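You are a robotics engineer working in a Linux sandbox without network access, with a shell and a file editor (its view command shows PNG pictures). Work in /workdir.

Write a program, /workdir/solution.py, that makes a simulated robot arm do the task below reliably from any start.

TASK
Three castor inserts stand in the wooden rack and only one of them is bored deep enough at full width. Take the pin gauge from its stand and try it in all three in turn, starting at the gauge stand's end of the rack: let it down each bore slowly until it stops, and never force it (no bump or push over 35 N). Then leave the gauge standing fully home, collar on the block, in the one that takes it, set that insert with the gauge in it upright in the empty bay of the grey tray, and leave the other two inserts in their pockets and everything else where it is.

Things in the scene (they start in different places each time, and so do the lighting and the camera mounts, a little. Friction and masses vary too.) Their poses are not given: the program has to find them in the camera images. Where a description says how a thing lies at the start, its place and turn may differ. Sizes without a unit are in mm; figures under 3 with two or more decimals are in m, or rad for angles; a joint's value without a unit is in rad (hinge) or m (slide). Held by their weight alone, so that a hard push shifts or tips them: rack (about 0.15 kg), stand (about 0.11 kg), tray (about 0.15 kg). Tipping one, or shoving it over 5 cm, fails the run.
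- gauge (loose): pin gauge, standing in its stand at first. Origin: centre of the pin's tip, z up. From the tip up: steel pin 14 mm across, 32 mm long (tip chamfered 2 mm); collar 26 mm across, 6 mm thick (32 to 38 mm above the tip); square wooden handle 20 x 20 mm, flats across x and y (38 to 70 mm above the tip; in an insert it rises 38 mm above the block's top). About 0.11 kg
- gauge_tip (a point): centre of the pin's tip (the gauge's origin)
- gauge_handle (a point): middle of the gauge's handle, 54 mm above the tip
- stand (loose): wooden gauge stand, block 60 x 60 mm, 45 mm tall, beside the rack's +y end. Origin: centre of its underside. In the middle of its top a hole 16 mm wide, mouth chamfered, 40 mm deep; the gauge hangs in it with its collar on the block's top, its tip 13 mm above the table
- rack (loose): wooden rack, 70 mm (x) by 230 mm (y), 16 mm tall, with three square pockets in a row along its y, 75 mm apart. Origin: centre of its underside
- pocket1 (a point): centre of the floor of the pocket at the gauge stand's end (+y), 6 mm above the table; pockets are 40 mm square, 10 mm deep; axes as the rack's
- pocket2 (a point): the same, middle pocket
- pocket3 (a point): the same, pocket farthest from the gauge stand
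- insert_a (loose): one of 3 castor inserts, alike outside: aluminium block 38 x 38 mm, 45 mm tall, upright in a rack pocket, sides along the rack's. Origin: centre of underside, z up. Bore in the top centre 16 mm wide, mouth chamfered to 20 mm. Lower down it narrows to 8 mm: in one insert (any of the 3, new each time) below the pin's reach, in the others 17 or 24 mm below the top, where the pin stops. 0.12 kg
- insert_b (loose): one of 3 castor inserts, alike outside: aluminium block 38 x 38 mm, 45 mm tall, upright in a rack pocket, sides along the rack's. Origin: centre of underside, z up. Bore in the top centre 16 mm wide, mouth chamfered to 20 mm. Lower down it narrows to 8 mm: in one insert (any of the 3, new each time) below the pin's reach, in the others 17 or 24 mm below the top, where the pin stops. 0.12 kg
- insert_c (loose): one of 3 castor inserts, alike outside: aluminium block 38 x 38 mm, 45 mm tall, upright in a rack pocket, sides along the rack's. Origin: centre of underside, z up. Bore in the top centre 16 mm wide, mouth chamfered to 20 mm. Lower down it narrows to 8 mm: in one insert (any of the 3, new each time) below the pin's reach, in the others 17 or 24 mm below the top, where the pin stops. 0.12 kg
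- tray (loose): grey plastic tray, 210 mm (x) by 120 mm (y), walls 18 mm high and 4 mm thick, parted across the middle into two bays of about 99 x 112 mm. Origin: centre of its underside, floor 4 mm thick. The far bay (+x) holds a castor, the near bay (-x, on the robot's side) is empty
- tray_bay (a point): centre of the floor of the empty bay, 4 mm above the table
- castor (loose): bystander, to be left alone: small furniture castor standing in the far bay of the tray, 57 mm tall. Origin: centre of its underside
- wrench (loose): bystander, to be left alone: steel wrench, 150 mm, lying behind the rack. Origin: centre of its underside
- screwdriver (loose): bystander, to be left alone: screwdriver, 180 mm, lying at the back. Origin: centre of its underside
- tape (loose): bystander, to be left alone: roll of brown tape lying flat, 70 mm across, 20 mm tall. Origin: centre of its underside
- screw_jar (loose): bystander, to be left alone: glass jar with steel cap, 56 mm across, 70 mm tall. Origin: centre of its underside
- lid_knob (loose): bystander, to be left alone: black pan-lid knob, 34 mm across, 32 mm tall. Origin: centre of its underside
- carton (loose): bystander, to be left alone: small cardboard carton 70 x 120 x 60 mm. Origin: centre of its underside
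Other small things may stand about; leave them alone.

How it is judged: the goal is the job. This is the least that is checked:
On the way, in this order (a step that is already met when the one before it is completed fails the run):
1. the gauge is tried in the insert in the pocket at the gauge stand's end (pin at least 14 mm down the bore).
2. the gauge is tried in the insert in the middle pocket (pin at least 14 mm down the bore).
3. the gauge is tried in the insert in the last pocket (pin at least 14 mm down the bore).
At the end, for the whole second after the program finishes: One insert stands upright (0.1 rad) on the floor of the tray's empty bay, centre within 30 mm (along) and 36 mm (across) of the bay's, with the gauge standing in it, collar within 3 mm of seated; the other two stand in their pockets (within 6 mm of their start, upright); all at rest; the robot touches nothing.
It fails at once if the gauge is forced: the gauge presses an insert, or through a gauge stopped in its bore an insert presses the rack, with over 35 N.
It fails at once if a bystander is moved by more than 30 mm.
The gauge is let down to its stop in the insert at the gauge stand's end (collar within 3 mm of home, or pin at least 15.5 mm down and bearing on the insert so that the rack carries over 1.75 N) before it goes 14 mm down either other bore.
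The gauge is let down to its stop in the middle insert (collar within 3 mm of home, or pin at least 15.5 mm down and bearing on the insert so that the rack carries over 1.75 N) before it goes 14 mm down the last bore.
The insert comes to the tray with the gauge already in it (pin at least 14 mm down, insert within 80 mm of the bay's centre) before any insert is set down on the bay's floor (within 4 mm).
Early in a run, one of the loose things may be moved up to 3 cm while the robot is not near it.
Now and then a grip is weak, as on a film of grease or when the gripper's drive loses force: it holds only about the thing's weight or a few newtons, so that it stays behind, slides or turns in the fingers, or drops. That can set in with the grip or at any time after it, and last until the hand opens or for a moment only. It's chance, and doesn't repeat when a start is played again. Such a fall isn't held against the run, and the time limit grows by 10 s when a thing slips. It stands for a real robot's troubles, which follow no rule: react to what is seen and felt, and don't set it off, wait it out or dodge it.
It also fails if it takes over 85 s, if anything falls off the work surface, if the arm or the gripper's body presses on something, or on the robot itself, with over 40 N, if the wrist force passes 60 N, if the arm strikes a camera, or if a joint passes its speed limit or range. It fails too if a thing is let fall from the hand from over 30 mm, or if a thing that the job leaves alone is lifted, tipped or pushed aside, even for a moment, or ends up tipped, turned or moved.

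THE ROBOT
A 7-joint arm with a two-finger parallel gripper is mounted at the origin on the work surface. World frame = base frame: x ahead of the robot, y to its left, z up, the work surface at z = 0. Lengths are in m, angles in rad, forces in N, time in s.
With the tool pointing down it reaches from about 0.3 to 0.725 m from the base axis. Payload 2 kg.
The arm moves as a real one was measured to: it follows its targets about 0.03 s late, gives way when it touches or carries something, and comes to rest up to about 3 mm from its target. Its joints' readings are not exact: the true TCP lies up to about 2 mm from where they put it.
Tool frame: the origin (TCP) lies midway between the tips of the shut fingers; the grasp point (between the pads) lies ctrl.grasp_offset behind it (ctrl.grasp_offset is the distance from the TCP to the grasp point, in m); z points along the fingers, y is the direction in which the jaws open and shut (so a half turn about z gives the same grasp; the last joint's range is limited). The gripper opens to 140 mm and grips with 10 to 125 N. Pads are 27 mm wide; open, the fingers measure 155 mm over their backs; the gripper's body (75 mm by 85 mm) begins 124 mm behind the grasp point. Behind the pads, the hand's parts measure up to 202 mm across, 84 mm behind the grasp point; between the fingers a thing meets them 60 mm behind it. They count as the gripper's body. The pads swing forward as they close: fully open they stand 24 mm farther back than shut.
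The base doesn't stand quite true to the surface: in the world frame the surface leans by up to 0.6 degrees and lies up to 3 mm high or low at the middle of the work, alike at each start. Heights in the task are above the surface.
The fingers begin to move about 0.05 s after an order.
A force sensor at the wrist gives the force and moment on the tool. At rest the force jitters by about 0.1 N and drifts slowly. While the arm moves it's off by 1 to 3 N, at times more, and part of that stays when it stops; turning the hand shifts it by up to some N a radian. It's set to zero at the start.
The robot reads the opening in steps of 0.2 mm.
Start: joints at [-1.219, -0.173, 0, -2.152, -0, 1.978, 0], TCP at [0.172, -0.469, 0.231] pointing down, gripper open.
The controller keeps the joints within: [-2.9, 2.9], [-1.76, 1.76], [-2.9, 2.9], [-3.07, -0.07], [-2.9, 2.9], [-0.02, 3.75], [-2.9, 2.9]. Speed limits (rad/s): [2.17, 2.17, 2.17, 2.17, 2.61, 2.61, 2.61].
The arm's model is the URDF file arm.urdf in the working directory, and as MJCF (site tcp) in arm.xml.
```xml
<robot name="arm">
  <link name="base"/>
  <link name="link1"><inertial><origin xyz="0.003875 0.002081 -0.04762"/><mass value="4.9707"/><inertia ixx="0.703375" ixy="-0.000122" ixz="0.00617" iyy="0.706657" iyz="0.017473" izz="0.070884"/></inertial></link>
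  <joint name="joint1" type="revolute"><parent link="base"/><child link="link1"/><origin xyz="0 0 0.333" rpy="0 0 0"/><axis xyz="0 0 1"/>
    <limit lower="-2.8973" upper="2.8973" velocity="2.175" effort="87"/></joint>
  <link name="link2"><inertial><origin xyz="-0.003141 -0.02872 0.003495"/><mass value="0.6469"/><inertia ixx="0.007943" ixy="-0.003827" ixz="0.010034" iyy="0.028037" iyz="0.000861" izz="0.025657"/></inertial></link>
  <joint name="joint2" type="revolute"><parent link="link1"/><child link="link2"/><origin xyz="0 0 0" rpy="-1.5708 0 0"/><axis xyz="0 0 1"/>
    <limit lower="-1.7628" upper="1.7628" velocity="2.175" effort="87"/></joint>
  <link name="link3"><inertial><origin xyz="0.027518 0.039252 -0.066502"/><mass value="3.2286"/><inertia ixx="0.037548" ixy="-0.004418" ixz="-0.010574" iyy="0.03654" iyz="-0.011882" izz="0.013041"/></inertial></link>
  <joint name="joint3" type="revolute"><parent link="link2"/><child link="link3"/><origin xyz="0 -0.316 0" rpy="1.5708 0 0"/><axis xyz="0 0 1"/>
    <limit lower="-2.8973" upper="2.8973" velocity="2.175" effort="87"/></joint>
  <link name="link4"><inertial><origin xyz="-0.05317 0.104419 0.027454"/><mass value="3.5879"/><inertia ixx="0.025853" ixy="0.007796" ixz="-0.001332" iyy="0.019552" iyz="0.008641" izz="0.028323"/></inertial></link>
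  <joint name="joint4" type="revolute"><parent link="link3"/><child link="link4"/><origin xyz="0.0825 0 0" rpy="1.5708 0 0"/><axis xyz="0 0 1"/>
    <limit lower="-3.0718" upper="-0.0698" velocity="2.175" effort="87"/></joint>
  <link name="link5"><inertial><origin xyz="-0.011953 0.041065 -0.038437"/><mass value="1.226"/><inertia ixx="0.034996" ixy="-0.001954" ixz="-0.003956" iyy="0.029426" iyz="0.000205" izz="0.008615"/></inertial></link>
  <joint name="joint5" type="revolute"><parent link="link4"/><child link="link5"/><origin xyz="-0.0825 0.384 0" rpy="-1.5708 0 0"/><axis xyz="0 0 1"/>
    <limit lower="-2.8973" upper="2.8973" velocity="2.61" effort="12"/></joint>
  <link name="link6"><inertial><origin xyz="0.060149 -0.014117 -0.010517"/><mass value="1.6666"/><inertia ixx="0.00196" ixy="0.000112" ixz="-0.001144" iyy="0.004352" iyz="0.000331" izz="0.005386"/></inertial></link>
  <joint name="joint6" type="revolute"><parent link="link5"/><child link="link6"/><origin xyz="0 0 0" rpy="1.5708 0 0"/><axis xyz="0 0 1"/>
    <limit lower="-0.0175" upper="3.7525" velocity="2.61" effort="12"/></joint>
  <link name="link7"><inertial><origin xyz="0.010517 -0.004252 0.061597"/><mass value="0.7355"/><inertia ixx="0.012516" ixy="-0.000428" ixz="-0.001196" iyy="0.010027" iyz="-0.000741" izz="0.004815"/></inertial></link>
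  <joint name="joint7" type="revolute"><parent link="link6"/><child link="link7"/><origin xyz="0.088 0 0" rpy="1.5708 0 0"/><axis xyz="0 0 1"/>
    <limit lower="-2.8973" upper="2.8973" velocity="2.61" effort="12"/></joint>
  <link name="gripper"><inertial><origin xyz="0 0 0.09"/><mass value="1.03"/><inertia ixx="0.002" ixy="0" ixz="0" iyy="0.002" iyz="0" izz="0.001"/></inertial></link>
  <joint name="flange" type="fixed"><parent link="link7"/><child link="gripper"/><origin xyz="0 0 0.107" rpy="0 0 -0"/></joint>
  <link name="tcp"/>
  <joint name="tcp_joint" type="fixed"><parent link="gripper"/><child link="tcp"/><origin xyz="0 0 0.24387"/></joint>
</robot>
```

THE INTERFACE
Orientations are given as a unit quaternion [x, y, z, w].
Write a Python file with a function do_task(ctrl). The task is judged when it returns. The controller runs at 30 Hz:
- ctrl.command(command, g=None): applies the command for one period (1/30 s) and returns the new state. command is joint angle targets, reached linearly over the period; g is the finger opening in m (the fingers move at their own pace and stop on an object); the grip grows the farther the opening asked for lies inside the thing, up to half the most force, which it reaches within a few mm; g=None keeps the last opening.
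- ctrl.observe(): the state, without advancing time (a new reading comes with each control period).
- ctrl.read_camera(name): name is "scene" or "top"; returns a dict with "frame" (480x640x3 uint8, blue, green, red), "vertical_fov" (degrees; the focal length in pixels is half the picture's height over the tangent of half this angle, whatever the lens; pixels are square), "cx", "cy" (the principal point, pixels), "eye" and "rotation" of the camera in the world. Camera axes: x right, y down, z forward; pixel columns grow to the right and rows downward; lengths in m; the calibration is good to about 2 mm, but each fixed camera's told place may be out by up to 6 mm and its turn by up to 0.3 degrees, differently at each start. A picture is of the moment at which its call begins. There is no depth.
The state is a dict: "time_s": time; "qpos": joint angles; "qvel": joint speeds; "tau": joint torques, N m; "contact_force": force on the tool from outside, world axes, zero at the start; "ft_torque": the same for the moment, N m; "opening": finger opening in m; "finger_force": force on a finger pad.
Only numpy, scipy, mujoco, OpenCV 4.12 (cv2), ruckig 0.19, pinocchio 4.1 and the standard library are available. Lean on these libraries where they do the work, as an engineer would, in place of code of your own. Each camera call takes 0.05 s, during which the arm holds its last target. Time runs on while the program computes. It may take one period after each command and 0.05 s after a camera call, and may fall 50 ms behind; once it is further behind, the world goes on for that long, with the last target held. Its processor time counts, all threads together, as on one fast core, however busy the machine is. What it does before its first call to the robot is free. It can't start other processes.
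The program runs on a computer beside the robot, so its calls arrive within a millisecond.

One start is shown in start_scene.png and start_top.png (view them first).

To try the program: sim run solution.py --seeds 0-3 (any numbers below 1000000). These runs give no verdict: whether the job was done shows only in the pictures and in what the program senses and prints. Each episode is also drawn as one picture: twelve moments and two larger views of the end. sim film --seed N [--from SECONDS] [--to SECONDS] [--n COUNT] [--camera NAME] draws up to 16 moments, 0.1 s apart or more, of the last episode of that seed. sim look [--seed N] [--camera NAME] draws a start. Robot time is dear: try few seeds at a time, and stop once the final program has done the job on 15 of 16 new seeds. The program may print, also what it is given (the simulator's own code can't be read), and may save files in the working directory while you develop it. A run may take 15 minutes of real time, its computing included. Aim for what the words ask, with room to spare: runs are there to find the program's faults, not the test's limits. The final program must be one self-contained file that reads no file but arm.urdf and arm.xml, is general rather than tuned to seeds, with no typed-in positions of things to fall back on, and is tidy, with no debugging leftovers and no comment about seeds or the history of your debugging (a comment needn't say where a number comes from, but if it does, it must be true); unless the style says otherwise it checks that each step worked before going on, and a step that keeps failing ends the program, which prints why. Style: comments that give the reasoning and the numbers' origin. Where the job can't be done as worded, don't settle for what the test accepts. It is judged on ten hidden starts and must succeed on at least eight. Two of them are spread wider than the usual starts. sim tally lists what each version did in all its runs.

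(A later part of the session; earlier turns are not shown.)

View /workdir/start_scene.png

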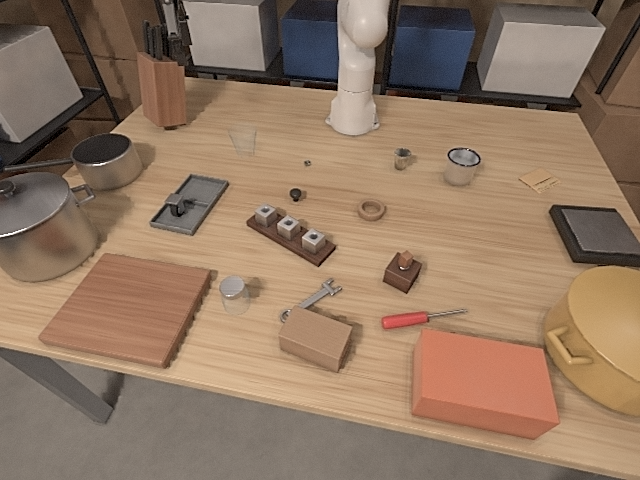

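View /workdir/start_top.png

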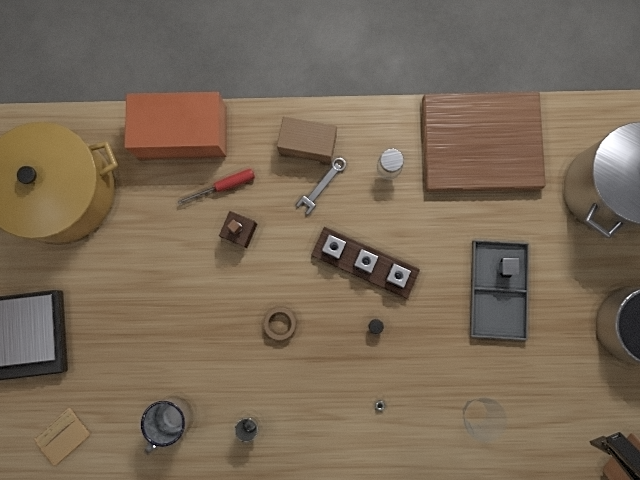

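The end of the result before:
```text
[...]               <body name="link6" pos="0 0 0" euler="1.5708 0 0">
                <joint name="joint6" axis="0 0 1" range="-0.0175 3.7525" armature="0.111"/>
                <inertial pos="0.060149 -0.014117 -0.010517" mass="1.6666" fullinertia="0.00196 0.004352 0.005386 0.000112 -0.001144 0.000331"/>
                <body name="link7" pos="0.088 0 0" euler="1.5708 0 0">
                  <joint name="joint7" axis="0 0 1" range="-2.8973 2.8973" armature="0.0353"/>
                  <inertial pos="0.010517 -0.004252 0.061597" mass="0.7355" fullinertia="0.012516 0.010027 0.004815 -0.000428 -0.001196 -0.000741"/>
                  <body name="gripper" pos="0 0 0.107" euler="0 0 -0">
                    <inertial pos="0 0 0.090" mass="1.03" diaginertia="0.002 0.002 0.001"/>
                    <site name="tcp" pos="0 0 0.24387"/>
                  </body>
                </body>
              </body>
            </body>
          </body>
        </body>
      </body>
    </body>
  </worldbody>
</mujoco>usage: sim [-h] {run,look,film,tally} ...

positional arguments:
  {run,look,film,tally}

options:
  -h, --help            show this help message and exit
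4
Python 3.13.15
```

```bash
cd /workdir; for c in run look film tally; do sim $c --help; done; sim look --seed 1; ls pics; python -c "import matplotlib; print(1)"; python -c "import PIL; print(1)"
```

```text
usage: sim run [-h] [--seeds SEEDS] [--film] program

positional arguments:
  program

options:
  -h, --help     show this help message and exit
  --seeds SEEDS
  --film
usage: sim look [-h] [--seed SEED] [--camera CAMERA]

options:
  -h, --help       show this help message and exit
  --seed SEED
  --camera CAMERA
usage: sim film [-h] [--seed SEED] [--from START] [--to STOP] [--n N]
                [--camera CAMERA]

options:
  -h, --help       show this help message and exit
  --seed SEED
  --from START
  --to STOP
  --n N
  --camera CAMERA
usage: sim tally [-h] [program]

positional arguments:
  program

options:
  -h, --help  show this help message and exit
picture: /workdir/pics/look_1.png
look_1.png
1
Traceback (most recent call last):
  File "<string>", line 1, in <module>
    import matplotlib; print(1)
    ^^^^^^^^^^^^^^^^^
ModuleNotFoundError: No module named 'matplotlib'
```

View /workdir/pics/look_1.png

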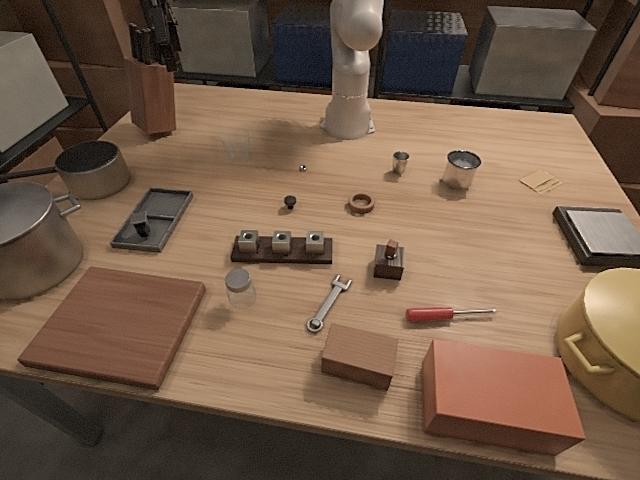

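```bash
cd /workdir; mkdir -p dev/data; cat > dev/cap.py <<'E'
import pickle, time, os, glob, numpy as np
def do_task(ctrl):
    d={}
    for c in ("top","scene"):
        d[c]=[ctrl.read_camera(c) for _ in range(3)]
        x=d[c][0]; print(c,{k:v for k,v in x.items() if k!='frame'})
    print(ctrl.observe(), ctrl.grasp_offset, [a for a in dir(ctrl) if a[0]!='_'])
    n=len(glob.glob('/workdir/dev/data/cap*'))
    pickle.dump(d,open(f'/workdir/dev/data/cap{n}_{os.getpid()}.pkl','wb'))
E
time sim run dev/cap.py --seeds 0-1; ls dev/data pics
```

```text
seed 0: ran (1.6 s)
  peaks (forces smoothed over 0.04 s; joint_speed as a share of its limit): {'wrist_N': 0.08, 'joint_speed': 0.0}
  printed:
    top {'vertical_fov': 46.612102447835824, 'cx': 323.22427860445396, 'cy': 241.67188234753417, 'eye': array([ 0.47634108, -0.01440121,  1.20330145]), 'rotation': array([-0.70334114,  0.70843443, -0.04222865,  0.04060335])}
    scene {'vertical_fov': 66.99135849505302, 'cx': 319.9034016445551, 'cy': 240.73851067121527, 'eye': array([1.13506501, 0.11486168, 0.663433  ]), 'rotation': array([ 0.58009728,  0.72922337, -0.2813381 , -0.22927992])}
    {'time_s': 0.3, 'qpos': array([-1.21895301e+00, -1.74100704e-01,  4.51784921e-05, -2.15387901e+00,
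           -7.22652784e-05,  1.97774757e+00, -1.37073594e-05]), 'qvel': array([-3.76215005e-04, -8.46675206e-04, -2.87353100e-04,  9.45714603e-05,
           -5.29736586e-05,  2.24379230e-05,  9.30742159e-04]), 'tau': array([  0.1437991 , -25.65541744,  -0.06963203,  24.83009207,
             0.67703564,   2.88204529,  -0.07662447]), 'contact_force': array([-0.12589237,  0.0042444 ,  0.01428429]), 'ft_torque': array([ 0.00329013, -0.00397068,  0.0119937 ]), 'finger_force': 0.0, 'opening': 0.13995} 0.0188 ['MotionError', 'command', 'grasp_offset', 'observe', 'read_camera']
seed 1: ran (1.6 s)
  peaks (forces smoothed over 0.04 s; joint_speed as a share of its limit): {'wrist_N': 0.08, 'joint_speed': 0.0}
  printed:
    top {'vertical_fov': 46.612102447835824, 'cx': 323.22427860445396, 'cy': 241.67188234753417, 'eye': array([ 0.45804615, -0.00414944,  1.22509847]), 'rotation': array([-0.69843994,  0.71291973, -0.04397681,  0.04464467])}
    scene {'vertical_fov': 66.99135849505302, 'cx': 319.9034016445551, 'cy': 240.73851067121527, 'eye': array([1.13809768, 0.091195  , 0.62660037]), 'rotation': array([ 0.59755262,  0.70900912, -0.28402028, -0.24406848])}
    {'time_s': 0.3, 'qpos': array([-1.21901053e+00, -1.74083663e-01,  5.11907331e-05, -2.15390713e+00,
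           -6.51613035e-05,  1.97779599e+00,  1.62313734e-06]), 'qvel': array([ 1.02496278e-03, -5.06647552e-04,  4.77612698e-04,  4.15337969e-05,
            5.55848635e-04,  4.37824021e-04,  2.39885039e-04]), 'tau': array([  0.08019837, -25.68525654,  -0.09115982,  24.79494584,
             0.66197617,   2.88808057,  -0.03155172]), 'contact_force': array([-0.17707148, -0.12565791,  0.08219322]), 'ft_torque': array([-0.00494076, -0.01205883, -0.00832973]), 'finger_force': 0.0, 'opening': 0.13995} 0.0188 ['MotionError', 'command', 'grasp_offset', 'observe', 'read_camera']
2 run
dev/data:
cap0_1007.pkl
cap1_1006.pkl

pics:
look_1.png

real	0m27.380s
user	0m0.047s
sys	0m0.014s
```

```bash
cd /workdir; sed -i '/print/d' dev/cap.py; sed -i 's/        x=d.*//' dev/cap.py; cat > dev/cap.py <<'E'
import pickle, time, os, glob, numpy as np
def do_task(ctrl):
    d={}
    for c in ("top","scene"):
        d[c]=[ctrl.read_camera(c) for _ in range(3)]
    k='%.5f'%d['top'][0]['eye'][0]
    print(k)
    pickle.dump(d,open(f'/workdir/dev/data/k{k}.pkl','wb'))
E
sim run dev/cap.py --seeds 2-13 > dev/cap.log; python - <<'E'
import re,os,glob,pickle
t=open('dev/cap.log').read()
for s,k in re.findall(r'seed (\d+):.*?printed:\s+(\S+)',t,re.S):
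    os.rename(f'dev/data/k{k}.pkl',f'dev/data/s{s}.pkl')
for f in glob.glob('dev/data/cap*'):
    d=pickle.load(open(f,'rb')); os.rename(f,'dev/data/s%d.pkl'%(0 if d['top'][0]['eye'][0]>.47 else 1))
import cv2,numpy as np
ims=[pickle.load(open(f'dev/data/s{s}.pkl','rb'))['top'][0]['frame'][90:420,130:600] for s in range(12)]
cv2.imwrite('dev/m.png',np.vstack([np.hstack(ims[i:i+3]) for i in range(0,12,3)]))
E
```

View /workdir/dev/m.png

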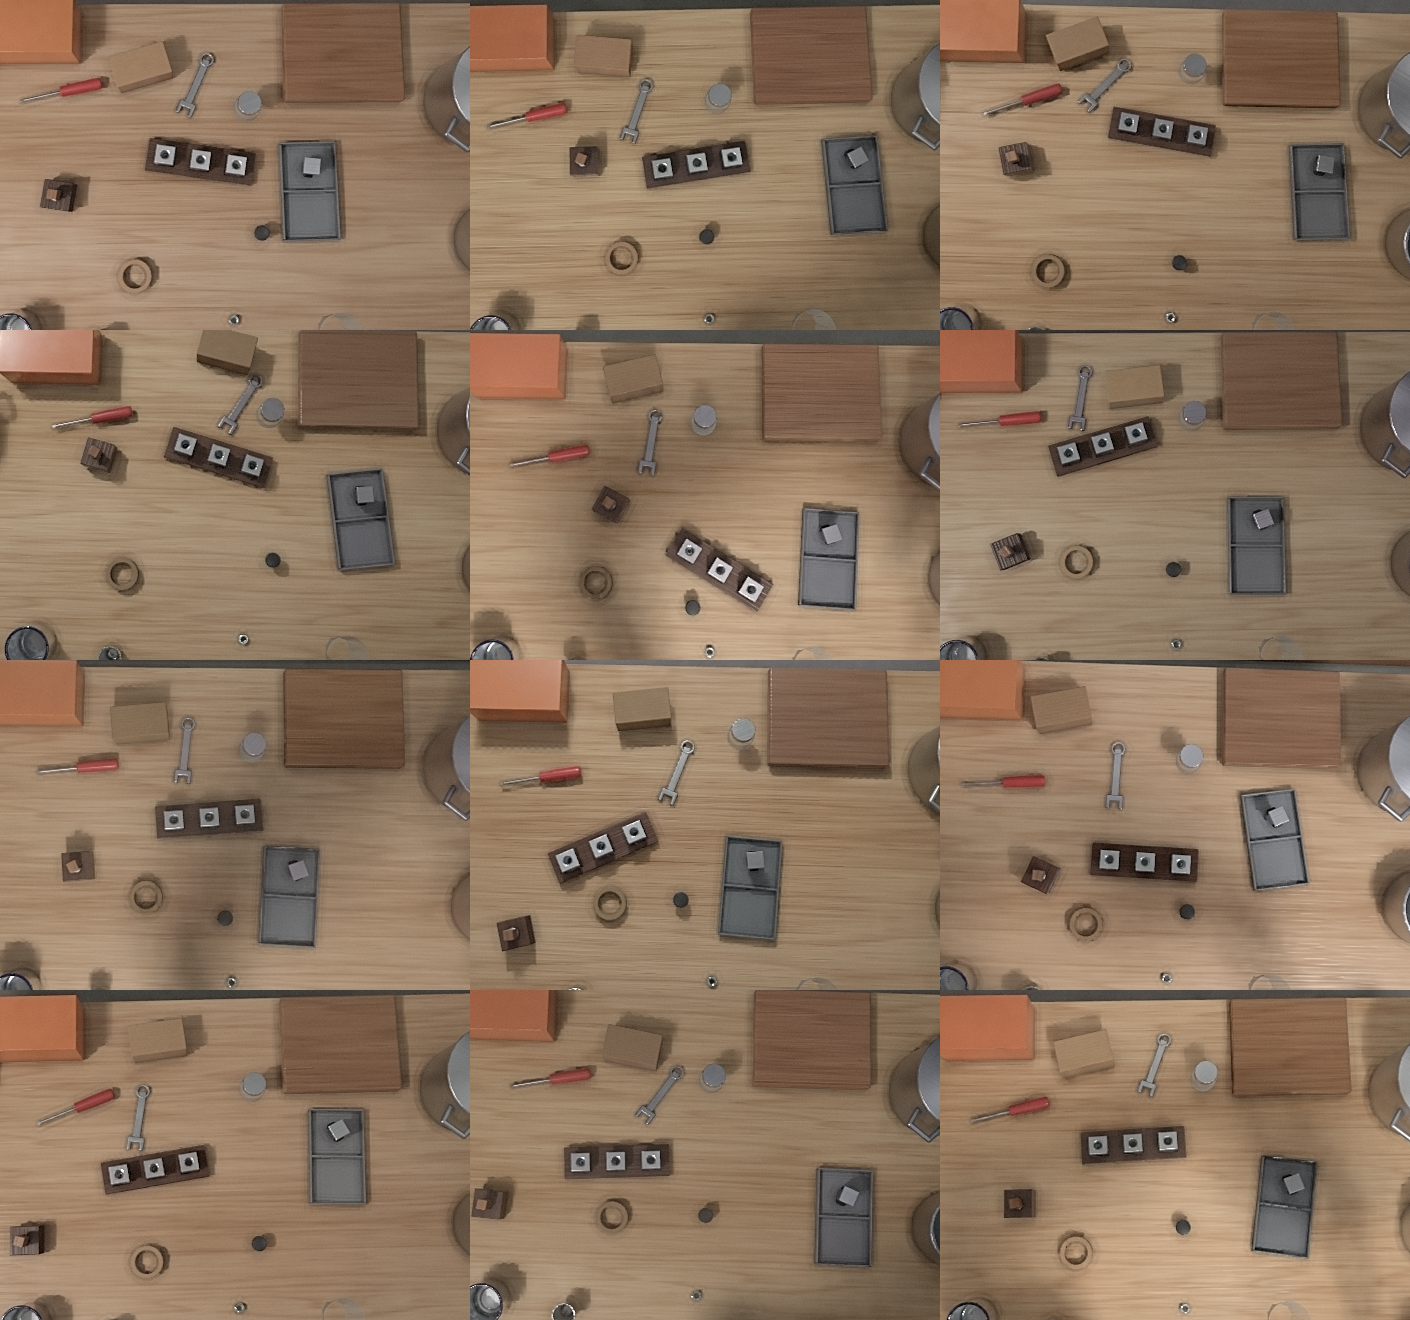

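```bash
cd /workdir; cat > dev/u.py <<'E'
import pickle,numpy as np,cv2
from scipy.spatial.transform import Rotation as Rot
def load(s): return pickle.load(open(f'/workdir/dev/data/s{s}.pkl','rb'))
def proj(c,P):
    R=Rot.from_quat(c['rotation']).as_matrix(); f=240/np.tan(np.radians(c['vertical_fov'])/2)
    q=(np.asarray(P)-c['eye'])@R
    return q[...,:2]/q[...,2:]*f+[c['cx'],c['cy']]
def back(c,uv,z):
    R=Rot.from_quat(c['rotation']).as_matrix(); f=240/np.tan(np.radians(c['vertical_fov'])/2)
    d=R@np.r_[(np.array(uv)-[c['cx'],c['cy']])/f,1]; return c['eye']+d*(z-c['eye'][2])/d[2]
def crop(im,uv,w,h,k):
    return cv2.resize(cv2.getRectSubPix(im,(w,h),(float(round(uv[0]))+.5,float(round(uv[1]))+.5)),None,fx=k,fy=k,interpolation=cv2.INTER_CUBIC)
E
cd dev; python - <<'E'
from u import *
st={0:(57,194),1:(583-470,158),2:(1015-940,158),3:(97,454-330),4:(610-470,503-330),5:(1010-940,550-330),6:(75,865-660),7:(515-470,933-660)}
rk={0:(201,160),1:(697-470,163),2:(1163-940,129),3:(218,454-330),4:(720-470,570-330),5:(1102-940,443-330),6:(209,817-660),7:(601-470,846-660)}
rows=[]
for s in range(6):
    d=load(s); r=[]
    for tab,w in ((st,44),(rk,110)):
        P=back(d['top'][0],np.array(tab[s])+[130,90],.05)
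        for c in d:
            im=np.mean([x['frame'] for x in d[c]],0).astype(np.uint8)
            r.append(crop(im,proj(d[c][0],P),w,50,5))
    rows.append(np.hstack(r))
cv2.imwrite('m.png',np.vstack(rows))
d=load(0); print(np.std([x['frame'].astype(float) for x in d['top']],0,ddof=1).mean())
E
```

View /workdir/dev/m.png

```text
1.5988377691664457
```

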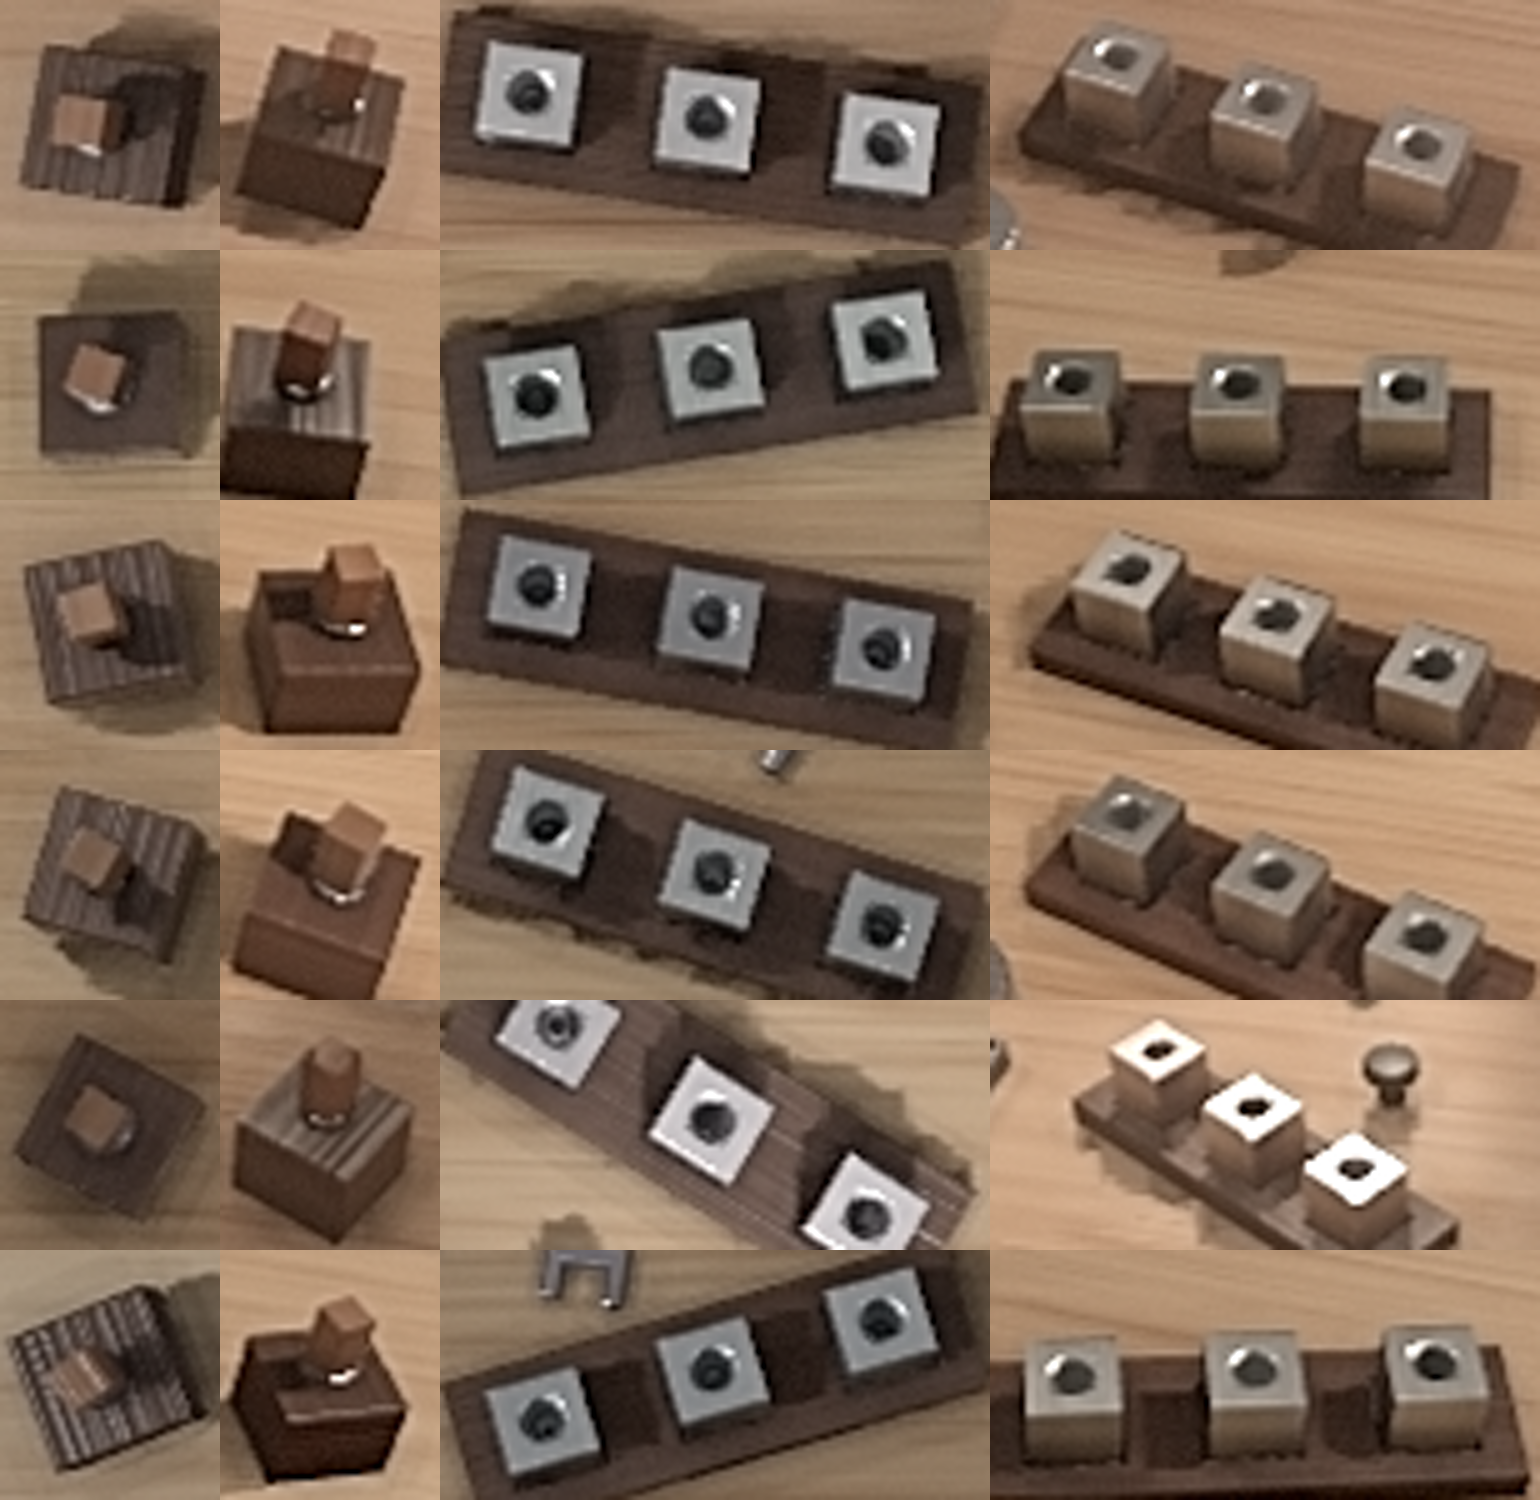

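```bash
cd /workdir; cat > dev/exp1.py <<'E'
import pickle, numpy as np, mujoco
from scipy.spatial.transform import Rotation as Rot
m=mujoco.MjModel.from_xml_path('arm.xml'); d=mujoco.MjData(m)
def fk(q):
    d.qpos[:]=q; mujoco.mj_kinematics(m,d); return d.site_xpos[0].copy(), d.site_xmat[0].reshape(3,3).copy()
def ik(p,R,q):
    q=q.copy(); J=np.zeros((6,7))
    for _ in range(30):
        p0,R0=fk(q); mujoco.mj_comPos(m,d); mujoco.mj_jacSite(m,d,J[:3],J[3:],0)
        e=np.r_[p-p0,Rot.from_matrix(R@R0.T).as_rotvec(),-q[2]]
        if abs(e).max()<1e-6: break
        q+=np.linalg.solve(np.vstack([J,np.eye(7)[2]]),e)
    return q
def down(yaw,tilt=0): return (Rot.from_euler('y',-tilt)*Rot.from_euler('z',yaw)*Rot.from_euler('x',np.pi)).as_matrix()
def do_task(ctrl):
    log=[];pics=[]
    s=ctrl.observe(); q=s['qpos'].copy(); p,R=fk(q); print(p,R)
    def step(g=None):
        s=ctrl.command(q,g); log.append((q.copy(),s)); return s
    def go(p1,R1,T,g=None,wait=12):
        nonlocal p,R,q
        rv=Rot.from_matrix(R1@R.T).as_rotvec(); p0,R0=p,R; n=int(T*30)
        for i in range(1,n+1):
            u=i/n;u=u**3*(10-15*u+6*u*u); p=p0+(np.array(p1)-p0)*u; R=Rot.from_rotvec(rv*u).as_matrix()@R0; q=ik(p,R,q); step(g)
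        for i in range(wait): s=step(g)
        print(np.round(1e3*(fk(s['qpos'])[0]-p),2),np.round(s['contact_force'],2),np.round(q,2),s['opening'],s['finger_force'])
    def snap():
        pics.append((ctrl.observe(),{c:ctrl.read_camera(c) for c in('top','scene')}))
    snap()
    go([.45,0,.15],down(0),2.5,0.);snap()
    go([.48,.12,.12],down(0,.6),1.5);snap()
    go([.48,.12,.12],down(1.57,.6),1.8);snap()
    go([.48,.12,.12],down(1.57,.6),.1,0.03,20);snap()
    go([.48,.22,.12],down(1.57,0),1.5,0.);snap()
    go([.48,.22,.12],down(0,0),1.8,0.04);snap()
    go([.48,.22,.09],down(0,0),2);
    go([.483,.22,.09],down(0,0),1);
    go([.483,.217,.09],down(0,0),1);
    pickle.dump((log,pics),open('dev/data/exp1.pkl','wb'))
E
sim run dev/exp1.py --seeds 0; cd dev; python - <<'E'
from u import *
import os; os.chdir('..'); import sys; sys.path.insert(0,'dev')
from exp1 import fk
log,pics=pickle.load(open('dev/data/exp1.pkl','rb'))
rows=[]
for c in ('top','scene'):
  r=[]
  for s,d in pics[1:]:
    p,R=fk(s['qpos']); im=crop(d[c]['frame'],proj(d[c],p),100,100,5); cv2.circle(im,(245,245),2,(0,0,255),-1); r.append(im)
  rows+= [np.hstack(r[:3]),np.hstack(r[3:])]
cv2.imwrite('dev/m.png',np.vstack(rows))
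E
```

View /workdir/dev/m.png

```text
seed 0: ran (19.07 s)
  peaks (forces smoothed over 0.04 s; joint_speed as a share of its limit): {'wrist_N': 1.11, 'joint_speed': 1.0}
  printed:
    [ 0.17193152 -0.46836118  0.23047379] [[ 3.44587021e-01 -9.38754083e-01 -7.46625271e-04]
     [-9.38752136e-01 -3.44587827e-01  1.91212834e-03]
     [-2.05229626e-03  4.20014616e-05 -9.99997893e-01]]
    [-1.55 -0.12 -0.4 ] [-0.59 -0.65 -0.11] [-0.   -0.25  0.   -2.45 -0.    2.2   0.  ] 0.0 0.0
    [-0.85  0.29 -0.19] [-0.78 -0.14 -0.09] [ 0.13 -0.34  0.   -2.86 -1.18  3.06  1.29] 0.0 0.0
    [-1.09  0.25 -0.34] [-0.51 -0.8  -0.2 ] [ 0.13 -0.34  0.   -2.86 -1.18  3.06 -0.28] 0.0 0.0
    [-1.08  0.27 -0.31] [-0.58 -0.82 -0.24] [ 0.13 -0.34  0.   -2.86 -1.18  3.06 -0.28] 0.029925 0.0
    [ 0.35 -1.53 -0.67] [-0.78 -1.12  0.1 ] [ 0.43  0.02  0.   -2.23 -0.    2.25 -1.14] 0.0 0.0
    [-0.11 -0.48 -0.67] [-0.57 -0.13 -0.03] [ 0.43  0.02  0.   -2.23 -0.    2.25  0.43] 0.04005 0.0
    [-0.74 -0.79  0.36] [-0.78 -0.39  0.26] [ 0.43  0.07  0.   -2.26 -0.    2.32  0.43] 0.04005 0.0
    [-1.62  0.15 -0.15] [-0.55 -0.11  0.1 ] [ 0.43  0.07  0.   -2.25 -0.    2.32  0.43] 0.04005 0.0
    [-0.61  0.84 -0.17] [-0.89 -0.33 -0.02] [ 0.42  0.07  0.   -2.25 -0.    2.32  0.42] 0.04005 0.0
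seed 0 drawn, picture: /workdir/pics/film_15_0.png
1 run
```

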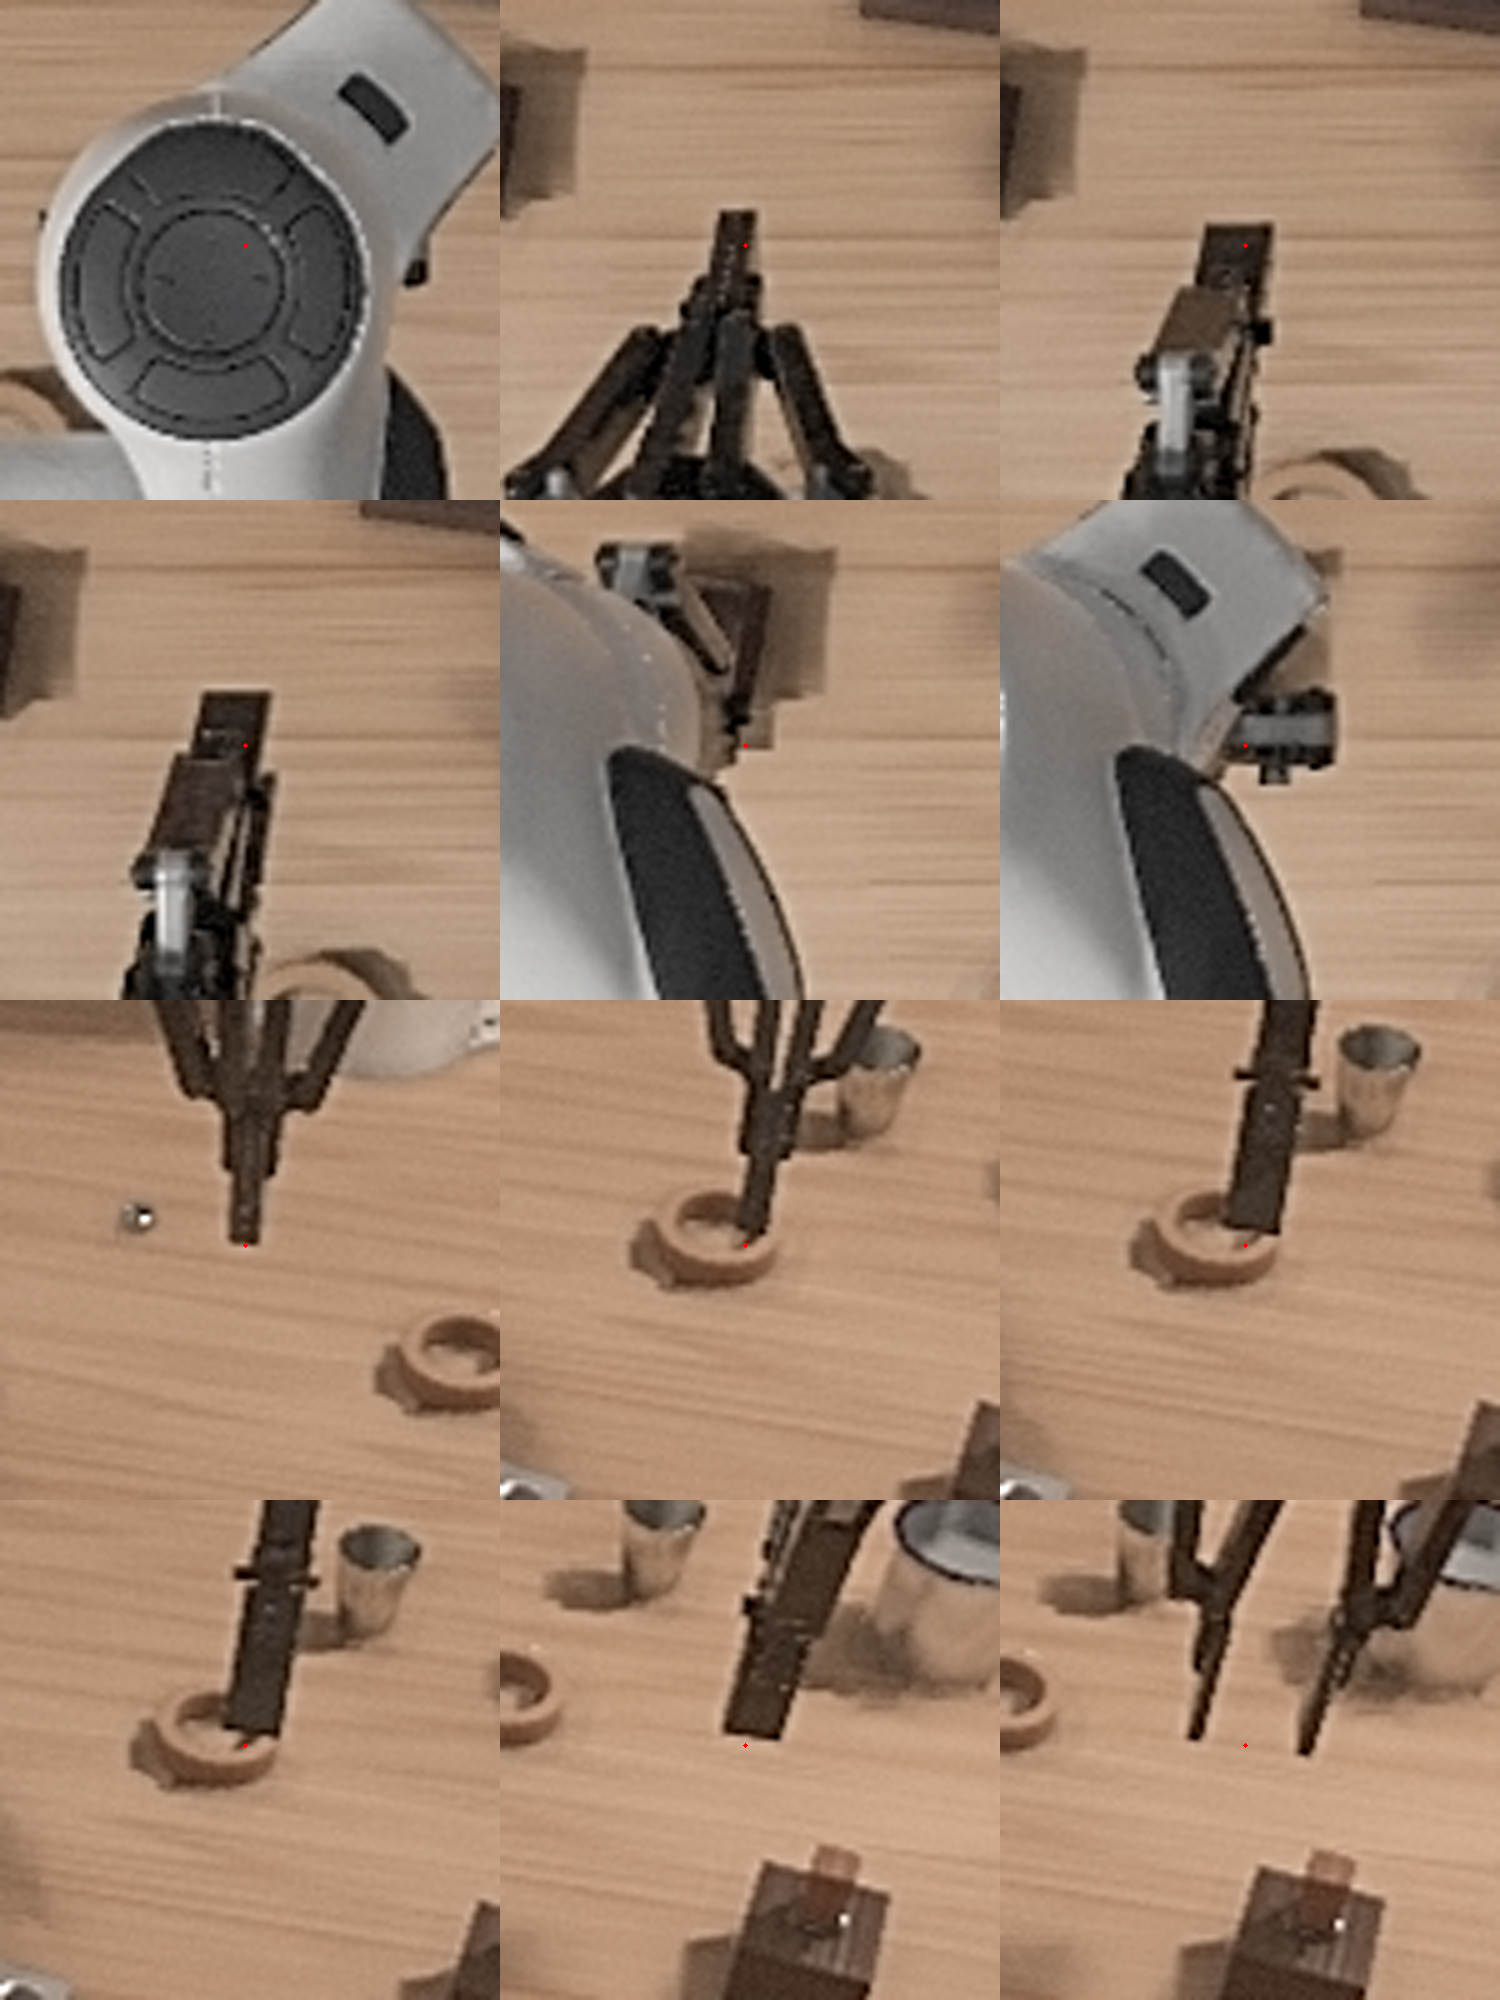

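```bash
cd /workdir; python - <<'E'
import sys; sys.path.insert(0,'dev')
from u import *
from exp1 import fk
for s in (1,2,4,7,8,9,11):
    d=load(s); im=np.mean([x['frame'] for x in d['top']],0); f=im[...,2]-im[...,0]
    xs=[];ys=[]
    for x in list(range(4,110,4))+list(range(240,275,4))+list(range(345,400,4))+list(range(570,636,4)):
        c=im[60:118,x-2:x+3,2].mean(1); g=np.diff(c); i=g.argmax()
        if 1<i<len(g)-2: xs.append(x); ys.append(60+(g[i-1:i+2]@np.arange(i-1,i+2))/g[i-1:i+2].sum())
    xs=np.array(xs)-323;ys=np.array(ys); k=np.ones(len(xs),bool)
    for t in (6,3,1.5,.7,.7): p=np.polyfit(xs[k],ys[k],2); k=abs(np.polyval(p,xs)-ys)<t
    print(s,p,k.sum(),len(k),'k1',p[0]*557**2/(p[2]-241))
    c=d['scene'][0]; im=np.mean([x['frame'] for x in d['scene']],0); xs=[];ys=[]
    for x in range(10,630,5):
        y0=int(350+x*.2-35); cc=(im[y0:y0+75,x-1:x+2,2]-im[y0:y0+75,x-1:x+2,0]).mean(1); g=-np.diff(cc); i=len(g)-1-np.argmax(g[::-1]>.5*g.max()); xs.append(x-320);ys.append(y0+i)
    xs=np.array(xs);ys=np.array(ys); k=np.ones(len(xs),bool)
    for t in (10,6,3,1.5,1.2): p=np.polyfit(xs[k],ys[k],2); k=abs(np.polyval(p,xs)-ys)<t
    print('   scene',p,k.sum(),len(k),'k1',p[0]*363**2/(p[2]-241))
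log,pics=pickle.load(open('dev/data/exp1.pkl','rb'))
for q,s in log[-160::4]: print(round(s['time_s'],2),np.round(1e3*fk(q)[0],1),np.round(1e3*(fk(s['qpos'])[0]-fk(q)[0]),2),np.round(s['contact_force'],2),np.round(1e3*(s['qpos']-q),1))
print([round(s['opening']*1e3,1) for q,s in log[:50]])
E
```

View /workdir/pics/film_15_0.png

```text
1 [ 2.96581613e-07 -1.92835318e-02  9.91245633e+01] 65 65 k1 -0.0006485558819519599
   scene [-1.07941126e-05  1.79976814e-01  4.33383624e+02] 73 124 k1 -0.00739319380769176
2 [-9.31807211e-08  2.46326396e-02  9.63010947e+01] 67 67 k1 0.00019978883371366587
   scene [-5.40540521e-05  2.32166967e-01  4.18706017e+02] 85 124 k1 -0.04008107619261385
4 [1.78165088e-06 1.09925296e-02 1.01878906e+02] 62 67 k1 -0.003973196221996365
   scene [-3.89959606e-05  2.02148619e-01  4.31867036e+02] 72 124 k1 -0.02692166674769471
7 [-1.41734620e-06  2.01223563e-02  9.49665399e+01] 67 67 k1 0.0030111608656504564
   scene [-7.90706858e-06  2.12711743e-01  4.31772396e+02] 107 124 k1 -0.005461516129599765
8 [1.84037185e-06 3.57153505e-02 9.35654256e+01] 67 67 k1 -0.0038727247463303865
   scene [-3.46395453e-04  1.42435235e-01  4.33189219e+02] 36 124 k1 -0.23749606024943493
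9 [ 7.70035176e-07 -2.30521577e-02  9.88951301e+01] 67 67 k1 -0.0016811714021381528
   scene [-2.81193152e-04  1.58975365e-01  4.25031836e+02] 36 124 k1 -0.20133766694776944
11 [ 3.88757268e-07 -1.25204052e-02  9.98506465e+01] 67 67 k1 -0.0008544959700387498
   scene [-2.82074268e-04  1.77892861e-01  4.29174750e+02] 34 124 k1 -0.19752195391698554
12.37 [480. 220. 120.] [-0.12 -0.45 -0.67] [-0.36 -0.33 -0.1 ] [-1.8 -0.6  0.2 -2.9  2.2  3.1 -4.9]
12.6 [480. 220. 120.] [-0.12 -0.49 -0.67] [-0.24 -0.39 -0.06] [-1.8 -0.6  0.2 -2.9  2.2  3.1 -4.8]
12.73 [480.  220.  119.8] [-0.13 -0.46 -0.52] [-0.79 -0.23 -0.2 ] [-1.8 -0.9  0.2 -2.8  2.2  2.8 -4.8]
12.87 [480.  220.  119.2] [-0.15 -0.48  0.1 ] [-0.64 -0.39 -0.04] [-1.8 -1.7  0.2 -2.1  2.1  1.1 -4.9]
13.0 [480.  220.  117.9] [-0.45 -0.6   0.8 ] [-0.4  -0.68  0.12] [-1.8 -2.5  0.2 -0.8  2.2 -2.3 -4.9]
13.13 [480.  220.  115.7] [-0.99 -0.85  0.94] [-0.76 -0.21  0.6 ] [-1.8 -2.4  0.2  0.3  2.2 -5.6 -4.8]
13.27 [480.  220.  112.9] [-0.87 -0.77  1.04] [-1.19  0.17 -0.05] [-1.7 -2.5  0.2  0.5  2.2 -5.4 -4.9]
13.4 [480.  220.  109.6] [-0.89 -0.84  1.07] [-0.67 -0.16  0.09] [-1.8 -2.6  0.2  0.5  2.1 -5.7 -4.9]
13.53 [480.  220.  105.9] [-0.9  -0.82  1.09] [-0.87  0.68 -0.34] [-1.8 -2.6  0.2  0.5  2.1 -5.7 -4.9]
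13.67 [480.  220.  102.2] [-0.88 -0.8   1.05] [-0.48 -0.26  0.  ] [-1.8 -2.5  0.2  0.5  2.2 -5.6 -4.8]
13.8 [480.  220.   98.7] [-0.88 -0.82  0.94] [-1.1  -0.87  0.59] [-1.7 -2.4  0.2  0.3  2.2 -5.4 -4.9]
13.93 [480.  220.   95.6] [-0.85 -0.83  0.82] [-1.18 -0.25  0.31] [-1.8 -2.2  0.2  0.2  2.2 -5.  -4.9]
14.07 [480.  220.   93.1] [-0.81 -0.83  0.65] [-0.68  0.37  0.4 ] [-1.8 -1.9  0.2  0.   2.1 -4.5 -4.9]
14.2 [480.  220.   91.4] [-0.79 -0.78  0.53] [-0.62 -0.03  0.11] [-1.8 -1.8  0.2 -0.1  2.2 -4.  -4.8]
14.33 [480.  220.   90.4] [-0.75 -0.78  0.4 ] [-0.68 -0.12  0.18] [-1.8 -1.5  0.2 -0.2  2.2 -3.6 -4.9]
14.47 [480. 220.  90.] [-0.77 -0.77  0.32] [-0.65 -0.36  0.2 ] [-1.8 -1.5  0.2 -0.4  2.2 -3.3 -4.8]
14.6 [480. 220.  90.] [-0.75 -0.79  0.34] [-0.64  0.01  0.3 ] [-1.7 -1.5  0.2 -0.4  2.1 -3.3 -4.9]
14.73 [480. 220.  90.] [-0.76 -0.76  0.35] [-0.56 -0.28  0.17] [-1.8 -1.5  0.2 -0.4  2.2 -3.3 -4.8]
14.87 [480. 220.  90.] [-0.73 -0.72  0.39] [-0.84 -0.08  0.02] [-1.7 -1.6  0.2 -0.3  2.2 -3.3 -4.8]
15.0 [480. 220.  90.] [-0.72 -0.78  0.36] [-0.78 -0.34  0.03] [-1.8 -1.5  0.2 -0.3  2.2 -3.3 -4.9]
15.13 [480.1 220.   90. ] [-0.83 -0.76  0.35] [-0.7  -0.19  0.21] [-1.7 -1.8  0.2 -0.7  2.2 -3.2 -4.8]
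15.27 [480.5 220.   90. ] [-1.16 -0.75  0.29] [-0.65 -0.38  0.2 ] [-1.4 -2.6  0.2 -1.9  2.2 -2.6 -4.5]
15.4 [481.1 220.   90. ] [-1.63 -0.65  0.05] [-0.75 -0.36  0.18] [-0.9 -3.5  0.2 -4.   2.2 -1.1 -4. ]
15.53 [481.9 220.   90. ] [-1.89 -0.47 -0.1 ] [-0.98 -0.49 -0.04] [-0.3 -4.   0.2 -5.2  2.2 -0.  -3.4]
15.67 [482.5 220.   90. ] [-1.69 -0.08 -0.07] [-0.24 -0.26 -0.17] [ 0.2 -3.5  0.2 -4.7  2.2  0.4 -2.9]
15.8 [482.9 220.   90. ] [-1.69  0.13 -0.18] [-0.53 -0.03 -0.13] [ 0.5 -3.2  0.2 -4.6  2.3  0.8 -2.6]
15.93 [483. 220.  90.] [-1.6   0.17 -0.14] [-0.38 -0.    0.17] [ 0.5 -3.1  0.2 -4.4  2.2  0.8 -2.5]
16.07 [483. 220.  90.] [-1.58  0.14 -0.15] [-0.5  -0.27 -0.23] [ 0.5 -3.1  0.2 -4.5  2.2  0.9 -2.5]
16.2 [483. 220.  90.] [-1.6   0.15 -0.15] [-0.6  -0.15 -0.09] [ 0.5 -3.1  0.2 -4.4  2.2  0.8 -2.5]
16.33 [483. 220.  90.] [-1.62  0.18 -0.16] [-0.73 -0.14  0.08] [ 0.6 -3.1  0.2 -4.4  2.2  0.8 -2.5]
16.47 [483. 220.  90.] [-1.62  0.19 -0.15] [-0.89 -0.13 -0.02] [ 0.6 -3.1  0.2 -4.4  2.2  0.8 -2.5]
16.6 [483.  219.7  90. ] [-1.55  0.32 -0.15] [-0.7  -0.19  0.21] [ 0.8 -2.8  0.2 -4.1  2.2  0.8 -2.1]
16.73 [483.  219.2  90. ] [-1.41  0.49 -0.14] [-0.69  0.33  0.18] [ 0.9 -2.3  0.2 -3.3  2.2  0.5 -1.2]
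16.87 [483.  218.5  90. ] [-1.17  0.69 -0.14] [-0.52 -0.06 -0.11] [ 1.1 -1.5  0.2 -2.2  2.2  0.3  0.1]
17.0 [483.  217.8  90. ] [-0.89  0.87 -0.12] [-0.66 -0.35  0.09] [ 1.2 -0.7  0.2 -1.2  2.2  0.1  1.1]
17.13 [483.  217.3  90. ] [-0.68  0.88 -0.12] [-0.64 -0.08  0.41] [ 1.1 -0.2  0.2 -0.5  2.2 -0.1  0.9]
17.27 [483. 217.  90.] [-0.54  0.84 -0.11] [-0.65 -0.11 -0.06] [ 0.9  0.1  0.2 -0.1  2.1 -0.2  0.7]
17.4 [483. 217.  90.] [-0.62  0.84 -0.19] [-0.99 -0.29  0.22] [ 0.9  0.2  0.2 -0.2  2.2 -0.2  0.7]
17.53 [483. 217.  90.] [-0.58  0.86 -0.14] [-0.63 -0.22 -0.26] [ 0.9  0.1  0.2 -0.1  2.2 -0.2  0.7]
17.67 [483. 217.  90.] [-0.59  0.85 -0.17] [-0.75 -0.41  0.18] [ 0.9  0.2  0.2 -0.1  2.2 -0.2  0.7]
[139.9, 137.7, 130.1, 121.7, 113.4, 105.1, 96.8, 88.4, 80.1, 71.8, 63.4, 55.1, 46.8, 38.5, 30.1, 21.8, 13.5, 5.2, 0.5, 0.0, 0.0, 0.0, 0.0, 0.0, 0.0, 0.0, 0.0, 0.0, 0.0, 0.0, 0.0, 0.0, 0.0, 0.0, 0.0, 0.0, 0.0, 0.0, 0.0, 0.0, 0.0, 0.0, 0.0, 0.0, 0.0, 0.0, 0.0, 0.0, 0.0, 0.0]
```

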